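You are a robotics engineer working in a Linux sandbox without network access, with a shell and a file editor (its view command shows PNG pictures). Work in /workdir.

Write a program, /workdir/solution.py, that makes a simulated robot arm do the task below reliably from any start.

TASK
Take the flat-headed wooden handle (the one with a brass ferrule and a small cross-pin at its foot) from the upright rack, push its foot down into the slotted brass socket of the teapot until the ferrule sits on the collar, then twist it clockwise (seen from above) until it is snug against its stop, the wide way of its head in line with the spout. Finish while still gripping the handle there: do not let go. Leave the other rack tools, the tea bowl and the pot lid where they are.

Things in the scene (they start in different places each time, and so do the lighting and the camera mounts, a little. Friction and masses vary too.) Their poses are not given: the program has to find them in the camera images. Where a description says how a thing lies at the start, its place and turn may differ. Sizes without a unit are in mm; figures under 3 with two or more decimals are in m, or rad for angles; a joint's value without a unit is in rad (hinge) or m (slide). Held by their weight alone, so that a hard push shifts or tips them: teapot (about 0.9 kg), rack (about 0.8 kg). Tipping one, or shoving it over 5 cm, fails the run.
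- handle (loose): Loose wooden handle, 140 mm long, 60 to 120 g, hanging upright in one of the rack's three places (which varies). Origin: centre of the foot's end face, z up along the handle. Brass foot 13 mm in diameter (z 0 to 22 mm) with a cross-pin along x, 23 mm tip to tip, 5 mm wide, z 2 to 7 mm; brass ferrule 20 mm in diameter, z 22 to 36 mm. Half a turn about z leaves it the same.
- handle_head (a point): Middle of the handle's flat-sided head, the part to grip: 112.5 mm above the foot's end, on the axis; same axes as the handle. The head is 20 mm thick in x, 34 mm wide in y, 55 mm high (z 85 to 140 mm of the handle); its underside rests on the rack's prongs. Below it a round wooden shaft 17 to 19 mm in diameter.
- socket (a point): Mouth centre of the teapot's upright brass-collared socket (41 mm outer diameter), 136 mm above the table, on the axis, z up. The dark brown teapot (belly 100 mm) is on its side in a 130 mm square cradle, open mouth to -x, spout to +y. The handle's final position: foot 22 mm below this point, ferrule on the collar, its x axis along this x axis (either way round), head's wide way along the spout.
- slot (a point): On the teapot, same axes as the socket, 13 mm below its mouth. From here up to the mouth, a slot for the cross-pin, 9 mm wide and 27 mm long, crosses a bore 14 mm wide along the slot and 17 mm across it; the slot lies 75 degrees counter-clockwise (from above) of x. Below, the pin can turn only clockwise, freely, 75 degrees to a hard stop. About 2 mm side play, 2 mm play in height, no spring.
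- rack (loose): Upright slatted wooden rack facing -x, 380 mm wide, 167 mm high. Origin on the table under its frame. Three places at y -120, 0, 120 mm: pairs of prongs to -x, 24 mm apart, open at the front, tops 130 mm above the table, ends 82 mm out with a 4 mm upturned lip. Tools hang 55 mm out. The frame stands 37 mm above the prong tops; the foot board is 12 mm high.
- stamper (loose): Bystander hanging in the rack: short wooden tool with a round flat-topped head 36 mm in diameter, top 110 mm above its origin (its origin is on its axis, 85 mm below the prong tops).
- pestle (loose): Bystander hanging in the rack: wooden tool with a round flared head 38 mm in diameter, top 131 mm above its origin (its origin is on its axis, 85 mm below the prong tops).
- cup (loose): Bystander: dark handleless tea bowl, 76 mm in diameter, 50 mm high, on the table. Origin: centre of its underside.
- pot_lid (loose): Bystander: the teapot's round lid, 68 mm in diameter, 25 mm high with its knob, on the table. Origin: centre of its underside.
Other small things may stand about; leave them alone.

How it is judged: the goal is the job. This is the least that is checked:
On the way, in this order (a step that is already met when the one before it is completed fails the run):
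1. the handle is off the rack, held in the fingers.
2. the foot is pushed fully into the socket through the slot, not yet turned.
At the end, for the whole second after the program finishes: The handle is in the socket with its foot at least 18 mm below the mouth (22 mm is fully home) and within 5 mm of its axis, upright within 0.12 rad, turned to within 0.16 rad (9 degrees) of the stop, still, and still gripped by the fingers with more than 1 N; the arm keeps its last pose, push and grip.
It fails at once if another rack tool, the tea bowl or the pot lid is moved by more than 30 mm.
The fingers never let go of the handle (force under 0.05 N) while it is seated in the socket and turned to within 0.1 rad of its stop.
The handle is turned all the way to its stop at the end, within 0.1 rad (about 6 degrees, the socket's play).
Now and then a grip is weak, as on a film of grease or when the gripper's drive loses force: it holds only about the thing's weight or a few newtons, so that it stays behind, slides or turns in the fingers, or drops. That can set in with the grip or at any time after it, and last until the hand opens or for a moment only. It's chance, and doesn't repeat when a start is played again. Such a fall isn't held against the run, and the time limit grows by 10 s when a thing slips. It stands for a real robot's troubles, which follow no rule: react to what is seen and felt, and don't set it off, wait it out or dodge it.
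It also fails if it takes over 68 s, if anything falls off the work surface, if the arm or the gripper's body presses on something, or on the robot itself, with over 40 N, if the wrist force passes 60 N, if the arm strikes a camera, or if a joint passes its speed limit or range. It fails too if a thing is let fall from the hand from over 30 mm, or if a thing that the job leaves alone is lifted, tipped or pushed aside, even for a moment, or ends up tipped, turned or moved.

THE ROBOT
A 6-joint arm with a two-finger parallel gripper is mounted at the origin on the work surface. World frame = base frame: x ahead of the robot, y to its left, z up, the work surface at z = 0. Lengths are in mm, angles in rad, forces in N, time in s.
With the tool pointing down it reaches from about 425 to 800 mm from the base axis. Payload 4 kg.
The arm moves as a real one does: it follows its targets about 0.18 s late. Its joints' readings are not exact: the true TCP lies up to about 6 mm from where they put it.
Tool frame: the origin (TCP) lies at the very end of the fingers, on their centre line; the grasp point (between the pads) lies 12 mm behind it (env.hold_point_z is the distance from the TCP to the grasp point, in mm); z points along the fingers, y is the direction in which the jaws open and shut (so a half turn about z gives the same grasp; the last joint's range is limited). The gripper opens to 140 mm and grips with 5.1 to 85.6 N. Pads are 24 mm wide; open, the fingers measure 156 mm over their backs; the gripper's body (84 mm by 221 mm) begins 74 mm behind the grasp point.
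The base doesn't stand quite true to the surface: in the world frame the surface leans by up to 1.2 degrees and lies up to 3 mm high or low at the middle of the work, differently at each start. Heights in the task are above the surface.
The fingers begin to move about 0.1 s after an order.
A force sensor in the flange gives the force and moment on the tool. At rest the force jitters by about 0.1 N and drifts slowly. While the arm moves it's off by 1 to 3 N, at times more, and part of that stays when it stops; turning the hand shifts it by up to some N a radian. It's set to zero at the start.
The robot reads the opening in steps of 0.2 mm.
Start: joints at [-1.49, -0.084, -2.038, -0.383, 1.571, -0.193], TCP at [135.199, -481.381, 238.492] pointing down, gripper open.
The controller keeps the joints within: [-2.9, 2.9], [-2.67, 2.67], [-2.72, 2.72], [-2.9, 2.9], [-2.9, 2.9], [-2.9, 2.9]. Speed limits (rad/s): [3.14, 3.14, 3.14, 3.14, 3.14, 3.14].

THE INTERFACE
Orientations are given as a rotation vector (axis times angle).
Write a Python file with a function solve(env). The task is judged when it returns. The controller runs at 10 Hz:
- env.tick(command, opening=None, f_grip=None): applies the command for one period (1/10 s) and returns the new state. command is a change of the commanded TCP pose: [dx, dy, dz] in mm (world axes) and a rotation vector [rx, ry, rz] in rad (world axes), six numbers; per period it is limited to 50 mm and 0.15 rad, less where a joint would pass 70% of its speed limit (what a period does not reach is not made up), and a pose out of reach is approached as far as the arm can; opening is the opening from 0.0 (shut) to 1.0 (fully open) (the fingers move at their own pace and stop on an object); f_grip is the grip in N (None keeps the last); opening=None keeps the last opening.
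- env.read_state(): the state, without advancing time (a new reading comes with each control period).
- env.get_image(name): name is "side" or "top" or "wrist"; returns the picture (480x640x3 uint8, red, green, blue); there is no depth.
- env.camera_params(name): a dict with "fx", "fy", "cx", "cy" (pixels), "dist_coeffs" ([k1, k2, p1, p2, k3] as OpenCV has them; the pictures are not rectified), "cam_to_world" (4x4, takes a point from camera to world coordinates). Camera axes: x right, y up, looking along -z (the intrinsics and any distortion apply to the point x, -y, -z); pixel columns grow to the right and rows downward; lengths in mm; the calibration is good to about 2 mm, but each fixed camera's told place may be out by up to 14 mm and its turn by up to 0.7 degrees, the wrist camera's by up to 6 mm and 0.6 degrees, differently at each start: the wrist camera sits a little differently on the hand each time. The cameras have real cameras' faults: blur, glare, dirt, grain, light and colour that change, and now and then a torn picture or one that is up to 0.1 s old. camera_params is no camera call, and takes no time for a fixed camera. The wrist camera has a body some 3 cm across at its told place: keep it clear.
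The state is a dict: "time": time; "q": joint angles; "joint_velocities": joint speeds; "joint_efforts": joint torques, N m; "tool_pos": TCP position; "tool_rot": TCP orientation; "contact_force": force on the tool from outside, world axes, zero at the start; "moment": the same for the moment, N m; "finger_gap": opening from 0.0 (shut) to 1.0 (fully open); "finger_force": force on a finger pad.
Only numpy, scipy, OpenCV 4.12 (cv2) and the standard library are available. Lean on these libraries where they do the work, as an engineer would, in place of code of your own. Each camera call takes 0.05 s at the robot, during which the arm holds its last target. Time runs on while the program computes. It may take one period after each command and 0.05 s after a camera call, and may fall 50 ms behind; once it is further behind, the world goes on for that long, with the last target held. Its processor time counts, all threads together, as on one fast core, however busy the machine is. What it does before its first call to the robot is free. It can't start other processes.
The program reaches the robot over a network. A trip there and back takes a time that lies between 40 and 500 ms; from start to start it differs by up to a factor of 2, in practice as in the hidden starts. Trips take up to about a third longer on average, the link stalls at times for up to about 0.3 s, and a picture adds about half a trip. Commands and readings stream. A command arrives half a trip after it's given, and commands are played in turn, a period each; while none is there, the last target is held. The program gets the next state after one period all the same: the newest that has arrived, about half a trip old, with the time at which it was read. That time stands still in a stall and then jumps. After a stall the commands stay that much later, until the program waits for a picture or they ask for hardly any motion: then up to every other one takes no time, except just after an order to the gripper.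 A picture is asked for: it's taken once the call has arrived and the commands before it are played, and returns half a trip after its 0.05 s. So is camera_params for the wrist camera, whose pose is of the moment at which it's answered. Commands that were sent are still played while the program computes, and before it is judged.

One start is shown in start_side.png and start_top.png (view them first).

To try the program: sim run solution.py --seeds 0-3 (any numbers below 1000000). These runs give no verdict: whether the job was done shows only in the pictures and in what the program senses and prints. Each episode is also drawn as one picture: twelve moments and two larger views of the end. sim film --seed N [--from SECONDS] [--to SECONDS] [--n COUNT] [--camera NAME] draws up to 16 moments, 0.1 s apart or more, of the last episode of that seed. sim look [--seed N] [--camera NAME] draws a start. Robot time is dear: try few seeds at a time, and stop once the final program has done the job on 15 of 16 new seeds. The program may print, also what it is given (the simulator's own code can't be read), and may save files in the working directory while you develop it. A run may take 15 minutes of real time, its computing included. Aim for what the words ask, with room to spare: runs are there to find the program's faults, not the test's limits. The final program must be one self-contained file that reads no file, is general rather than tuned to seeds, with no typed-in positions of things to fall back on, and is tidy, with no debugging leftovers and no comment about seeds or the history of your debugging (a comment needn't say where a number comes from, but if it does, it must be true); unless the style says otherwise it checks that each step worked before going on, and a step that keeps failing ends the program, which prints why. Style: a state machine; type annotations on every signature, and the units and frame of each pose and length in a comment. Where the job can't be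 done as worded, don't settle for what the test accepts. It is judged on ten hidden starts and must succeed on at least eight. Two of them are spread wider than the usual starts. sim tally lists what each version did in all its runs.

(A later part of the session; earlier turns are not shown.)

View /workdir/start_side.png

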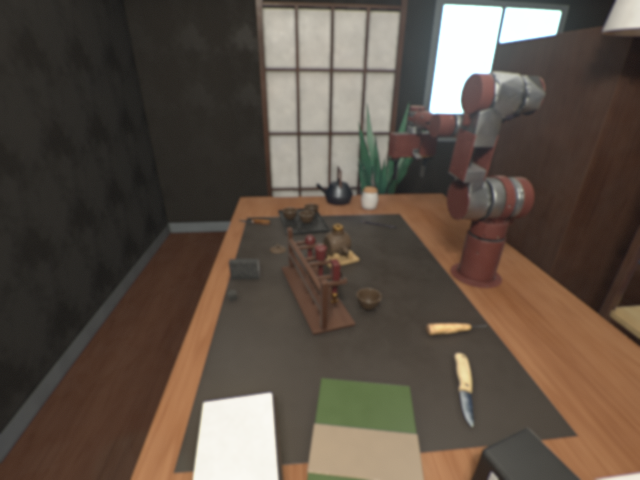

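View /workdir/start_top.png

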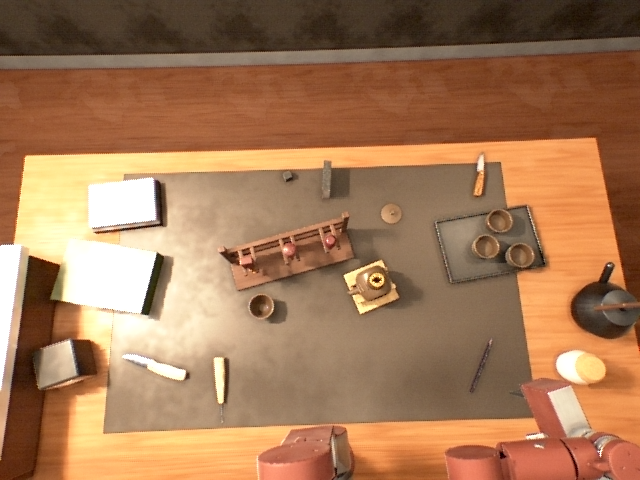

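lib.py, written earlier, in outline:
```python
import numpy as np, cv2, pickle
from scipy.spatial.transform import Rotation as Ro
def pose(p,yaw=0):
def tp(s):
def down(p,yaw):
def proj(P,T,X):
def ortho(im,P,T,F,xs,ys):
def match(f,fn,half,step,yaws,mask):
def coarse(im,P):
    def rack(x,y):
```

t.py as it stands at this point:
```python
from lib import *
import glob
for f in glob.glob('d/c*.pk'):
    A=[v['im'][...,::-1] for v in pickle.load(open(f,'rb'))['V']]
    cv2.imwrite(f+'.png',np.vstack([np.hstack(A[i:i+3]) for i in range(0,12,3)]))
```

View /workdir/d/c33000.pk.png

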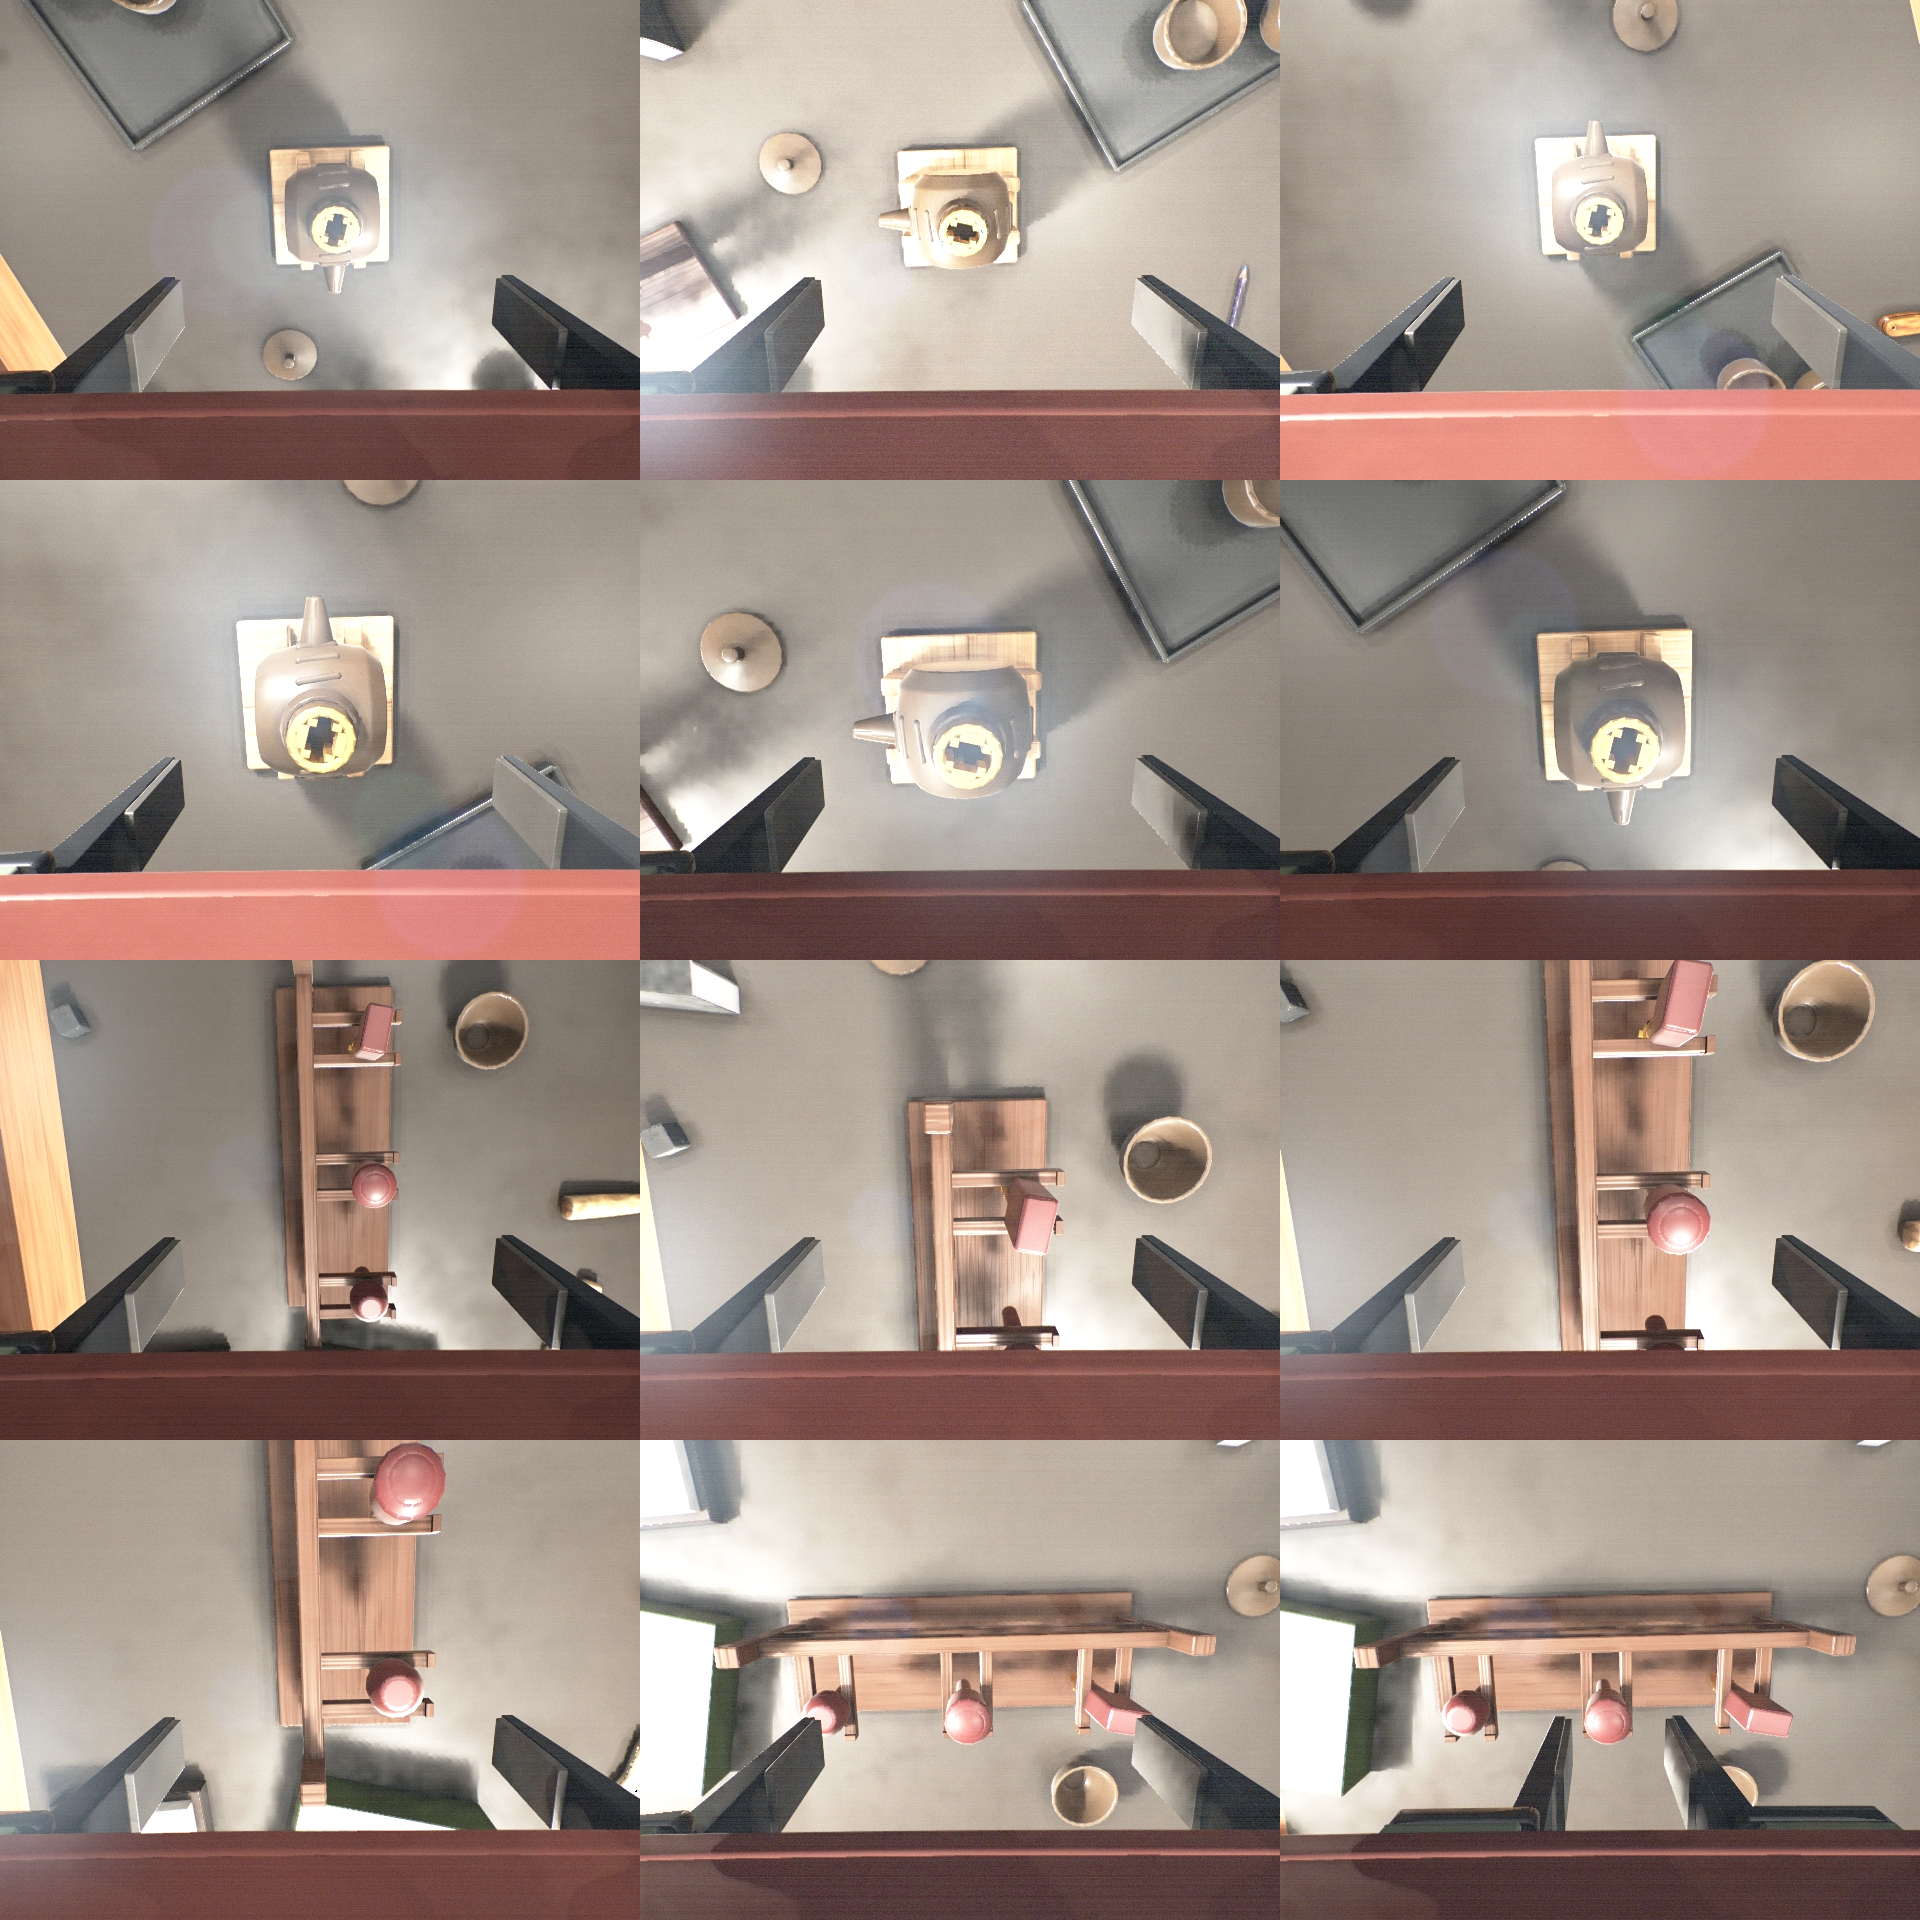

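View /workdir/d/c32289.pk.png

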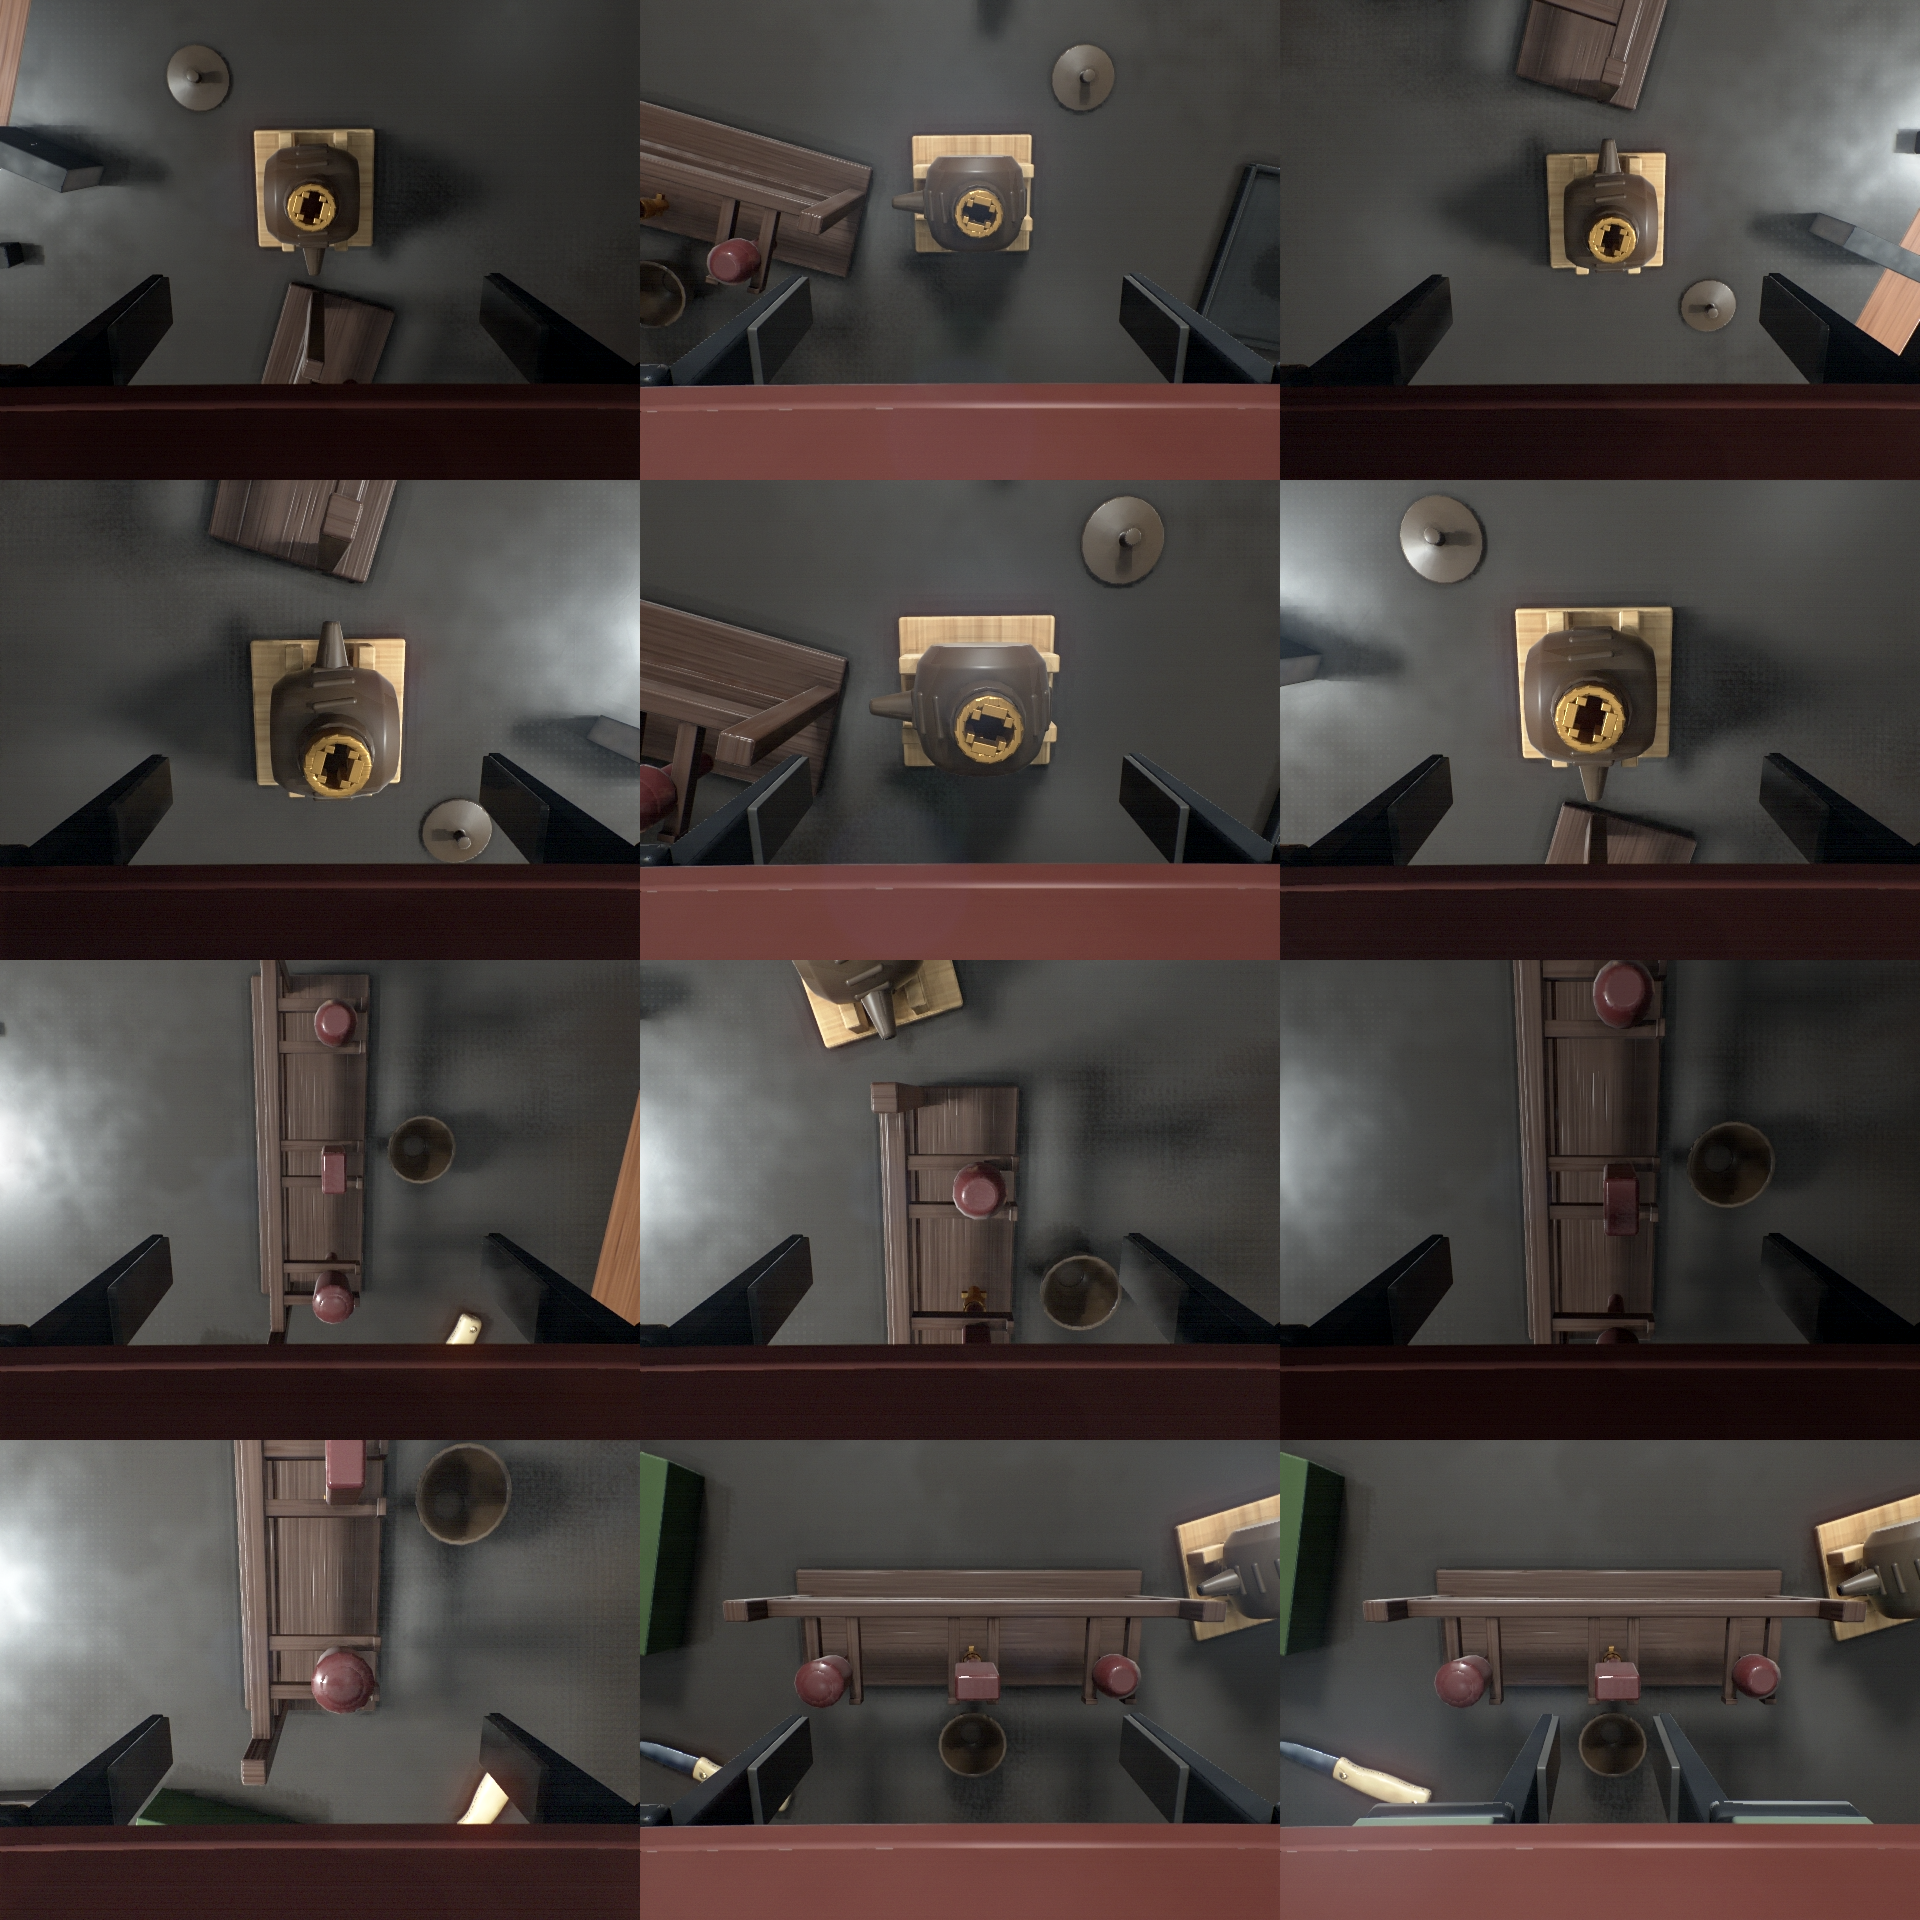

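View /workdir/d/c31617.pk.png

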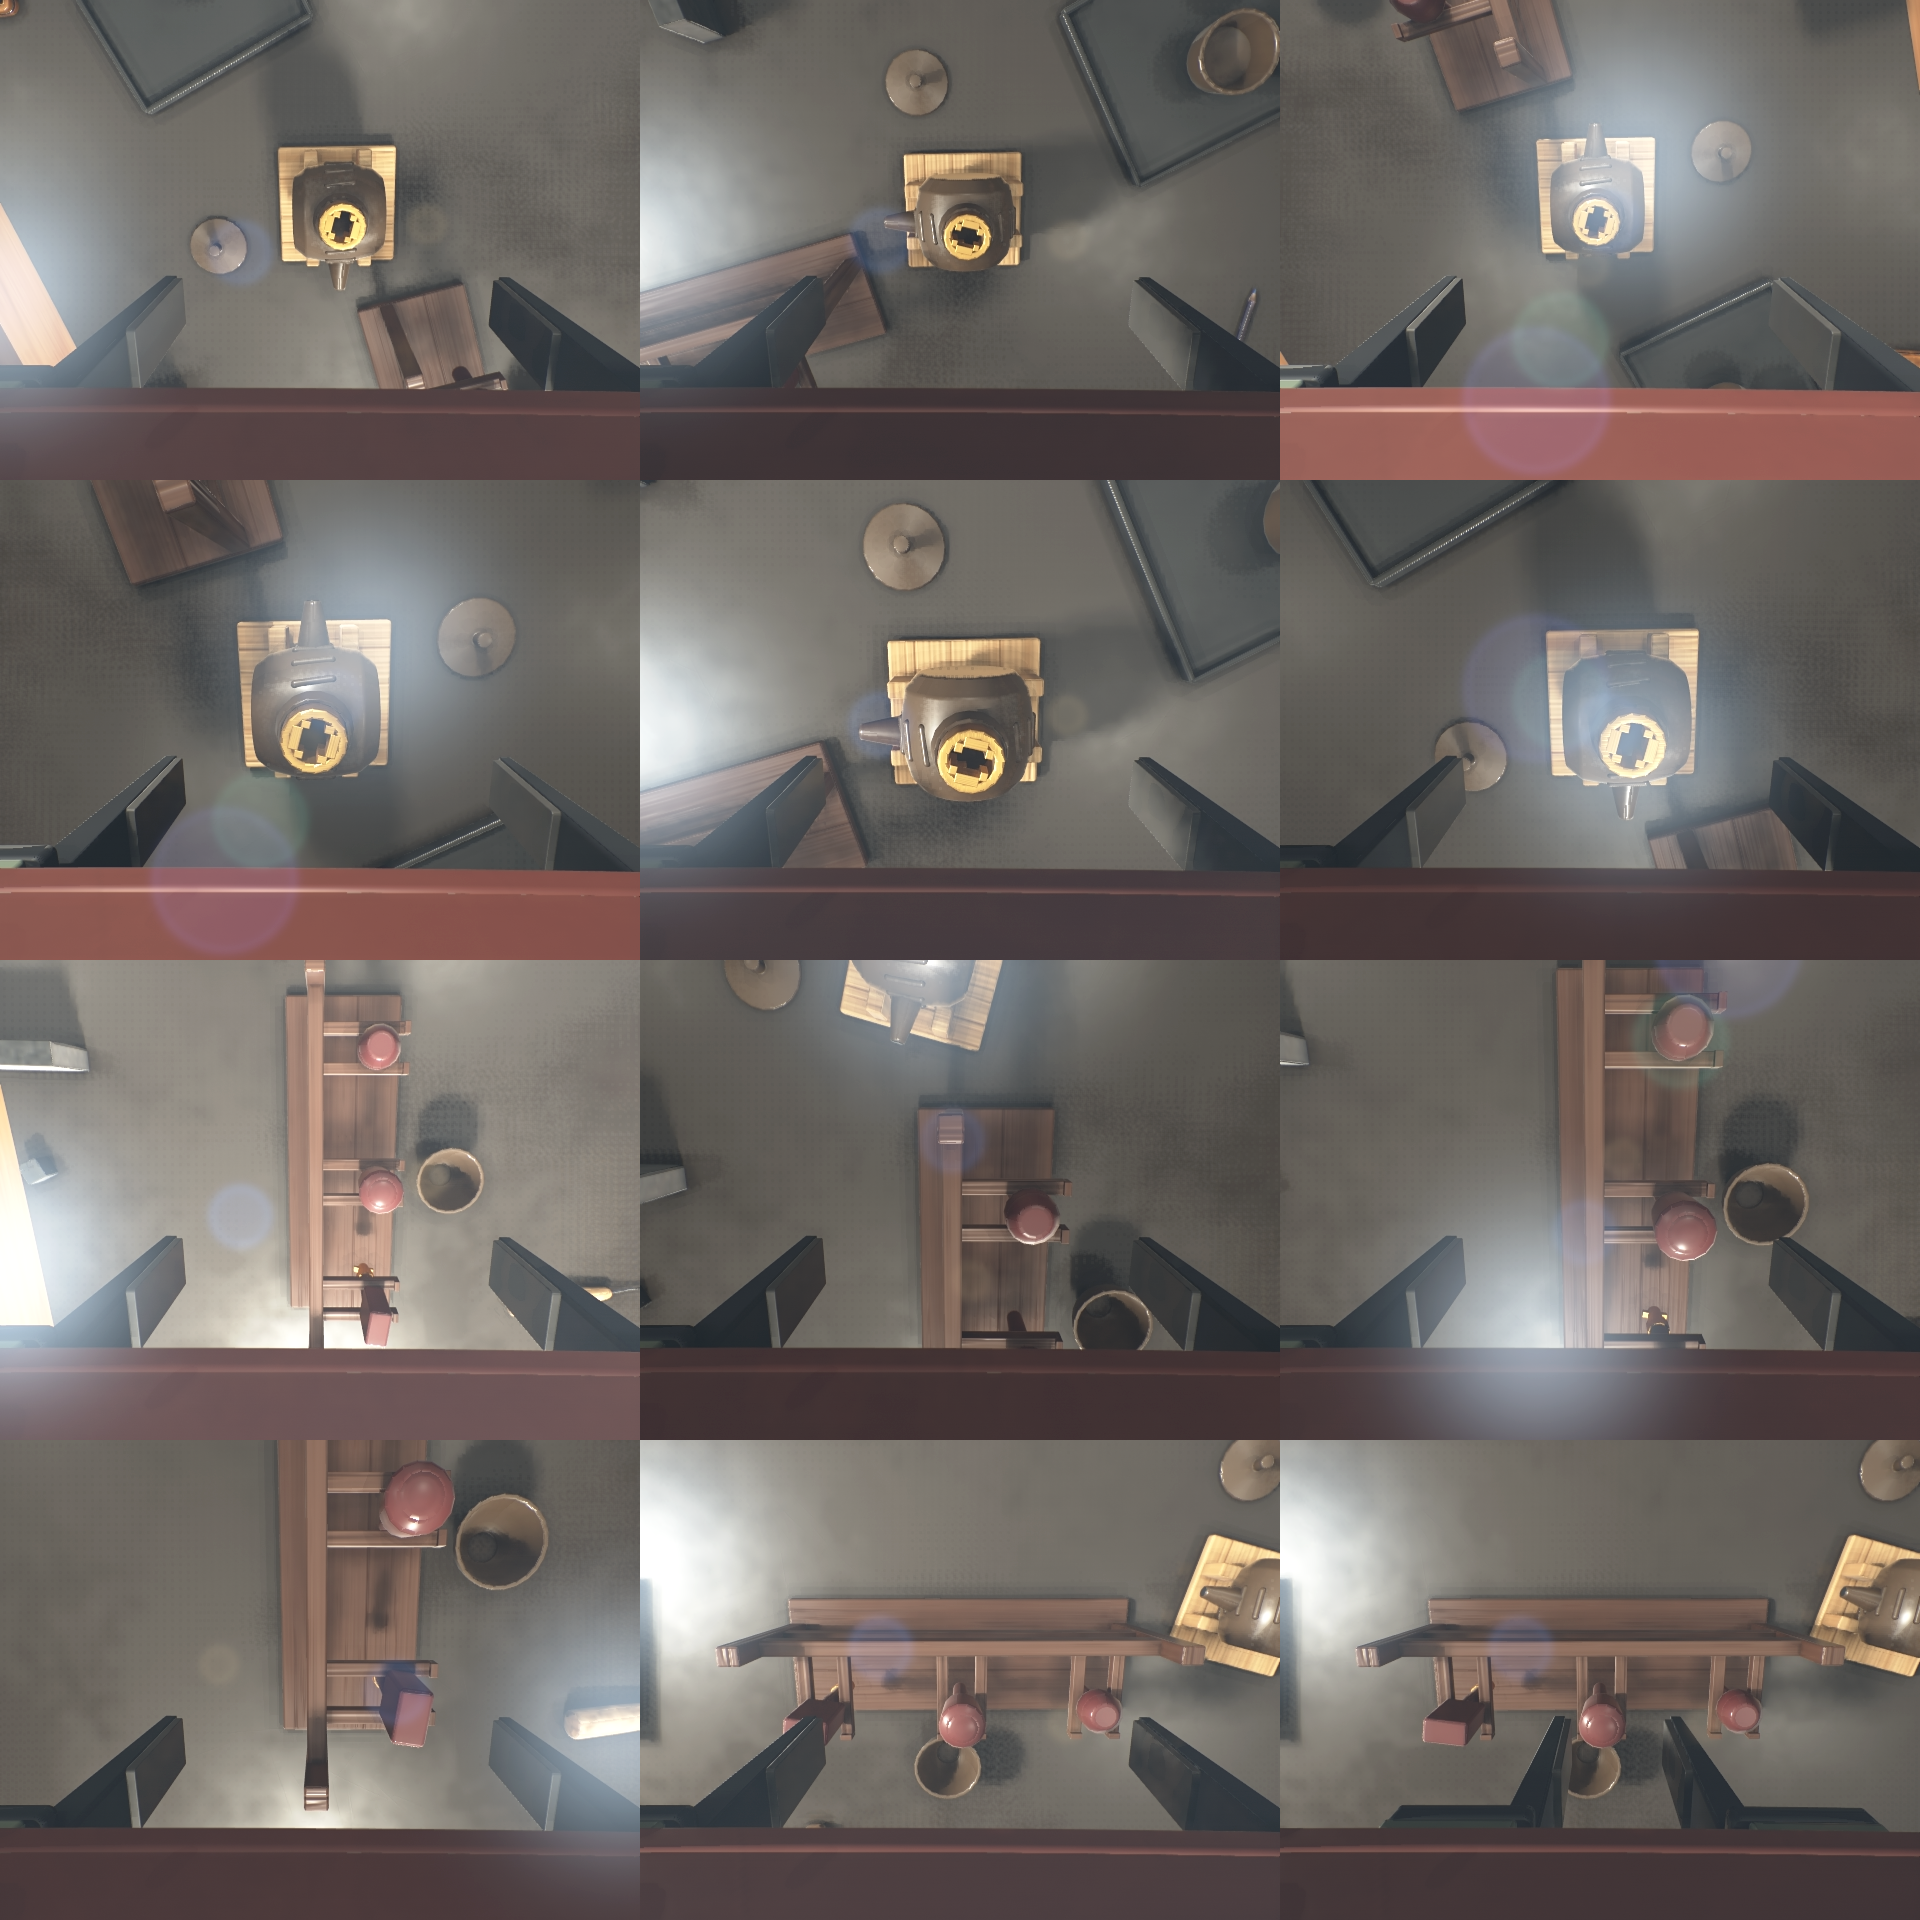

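```bash
cd /workdir; cat > t.py <<'E'
from lib import *
import glob
rows=[];r2=[]
for f,k,c in (('c33000',7,(390,255)),('c32289',8,(340,240)),('c31617',9,(400,260))):
    D=pickle.load(open(f'd/{f}.pk','rb'));V=D['V']
    _,x,y,a=D['pot'];g=np.arange(-40,40,.25)
    r2.append(np.hstack([ortho(v['im'],v['P'],v['P']['cam_to_world'],pose([x,y,136],a),g,g) for v in V[:6]])[...,::-1])
    row=[]
    for im in (V[k]['im'][c[1]-70:c[1]+70,c[0]-70:c[0]+70],V[6]['im'][10:400,200:450]):
        L=np.log(cv2.GaussianBlur(im.astype('f4'),(0,0),.8)+10)
        m=L[...,0]+L[...,2]-2*L[...,1];m=np.clip(60+250*(m-np.median(m)),0,255).astype('u1')
        s=560/im.shape[0]
        row+=[cv2.resize(z,None,fx=s,fy=s,interpolation=cv2.INTER_CUBIC) for z in (im[...,::-1],cv2.cvtColor(m,8))]
    rows.append(np.hstack(row))
cv2.imwrite('m.png',np.vstack(rows));cv2.imwrite('m2.png',np.vstack(r2))
for s in D['log'][:45]:print(round(s['time'],2),s['tool_pos'],s['contact_force'],s['moment'])
E
python3 t.py
```

View /workdir/m.png

View /workdir/m2.png

```text
0.44 [ 134.863 -476.561  232.569] [ 0.199 -0.235 -0.115] [-0.003  0.006  0.013]
0.54 [ 134.874 -476.56   232.573] [ 0.083 -0.314 -0.063] [0.015 0.004 0.009]
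0.65 [ 134.865 -476.543  232.628] [-0.066 -0.117 -0.177] [-0.011  0.019  0.008]
0.75 [ 135.862 -476.819  233.885] [-0.136 -0.684 -0.756] [-0.002  0.039  0.003]
0.84 [ 138.78  -476.791  236.392] [-0.66  -0.502  0.145] [-0.023  0.049  0.007]
0.93 [ 143.133 -475.615  238.592] [-0.573 -0.674  0.038] [0.012 0.005 0.012]
1.04 [ 151.311 -471.379  240.746] [-0.812 -0.943  0.484] [0.006 0.029 0.01 ]
1.15 [ 161.539 -464.949  241.95 ] [-0.898 -1.139  0.828] [0.009 0.018 0.009]
1.25 [ 172.98  -457.965  243.647] [-0.57  -0.863 -0.611] [0.01  0.018 0.   ]
1.35 [ 185.873 -450.05   245.51 ] [-1.211 -0.707 -0.908] [0.027 0.006 0.004]
1.45 [ 199.83  -441.376  247.448] [-0.523 -0.525 -1.115] [0.009 0.015 0.032]
1.53 [ 212.893 -433.314  249.296] [-0.245 -0.279 -1.623] [0.008 0.016 0.006]
1.65 [ 232.685 -420.746  251.682] [-0.834 -0.485 -0.04 ] [0.022 0.035 0.011]
1.74 [ 249.193 -410.123  253.49 ] [-0.939 -1.55  -0.515] [0.033 0.034 0.022]
1.85 [ 269.799 -397.497  256.548] [-0.459 -0.541 -0.612] [0.007 0.009 0.016]
1.95 [ 289.448 -385.268  259.775] [-2.022 -0.434 -0.363] [ 0.033  0.006 -0.   ]
2.02 [ 302.898 -377.098  262.021] [-1.677  0.041 -0.069] [0.028 0.014 0.027]
2.14 [ 328.284 -361.172  265.425] [-0.828 -0.949  0.118] [0.014 0.011 0.013]
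2.25 [ 350.503 -347.344  268.503] [-1.777 -1.447  0.185] [0.049 0.005 0.014]
2.34 [ 369.227 -335.66   271.065] [-0.651 -0.844 -0.151] [ 0.04  -0.004  0.021]
2.45 [ 391.089 -322.007  274.04 ] [-1.066 -0.849 -0.216] [0.052 0.01  0.015]
2.55 [ 410.813 -309.68   276.704] [-1.639 -1.141  0.617] [ 0.044 -0.007  0.009]
2.64 [ 428.351 -298.712  279.057] [-0.985 -1.304 -0.571] [ 0.053 -0.     0.019]
2.74 [ 446.725 -287.21   281.498] [-0.257 -0.073 -1.004] [ 0.044 -0.021  0.022]
2.83 [ 461.298 -278.084  283.421] [-2.291 -1.043 -1.186] [ 0.03  -0.003  0.027]
2.95 [ 481.667 -265.302  286.074] [-0.865 -1.38   0.205] [ 0.048 -0.027  0.018]
3.04 [ 495.278 -256.758  287.831] [-0.411 -1.586  0.593] [ 0.063 -0.025  0.023]
3.14 [ 508.544 -248.378  289.515] [-0.371 -1.472  0.082] [ 0.065 -0.047  0.009]
3.24 [ 519.699 -241.401  290.914] [-0.47  -1.979 -0.348] [ 0.053 -0.02   0.015]
3.34 [ 529.468 -235.233  292.166] [ 0.384 -1.368  0.771] [ 0.058 -0.047  0.034]
3.44 [ 537.326 -230.479  293.285] [-1.129 -0.789  0.321] [ 0.056 -0.043  0.037]
3.54 [ 543.079 -227.395  294.507] [ 0.003 -0.744  0.213] [ 0.057 -0.035  0.018]
3.65 [ 546.471 -225.584  295.219] [-0.873 -1.371 -0.121] [ 0.086 -0.025  0.02 ]
3.75 [ 547.587 -225.097  295.536] [-1.524 -1.037  0.333] [ 0.062 -0.012  0.027]
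3.85 [ 547.937 -225.042  295.77 ] [-1.364 -0.922  0.604] [0.063 0.001 0.02 ]
4.47 [ 548.313 -224.83   295.907] [-0.857 -1.05   0.511] [0.052 0.014 0.015]
4.55 [ 548.319 -224.825  295.907] [-0.666 -1.143  0.58 ] [0.063 0.009 0.018]
4.67 [ 548.321 -224.821  295.907] [-0.761 -1.059  0.659] [0.042 0.008 0.031]
4.77 [ 548.323 -224.82   295.907] [-0.592 -0.873  0.161] [0.05  0.01  0.022]
4.83 [ 548.323 -224.821  295.909] [-0.444 -0.912  0.183] [0.053 0.006 0.022]
4.96 [ 548.334 -224.828  295.914] [-1.524 -1.329 -0.582] [0.062 0.008 0.022]
5.06 [ 548.424 -224.883  295.87 ] [-1.259 -1.295 -0.38 ] [0.045 0.006 0.012]
5.17 [ 548.383 -224.86   295.476] [-1.01  -1.303 -0.465] [0.047 0.007 0.002]
5.27 [ 548.355 -224.843  295.298] [-0.358 -1.001 -0.096] [0.052 0.008 0.018]
5.33 [ 548.374 -224.847  295.341] [-0.737 -0.826 -0.465] [0.055 0.006 0.009]
```

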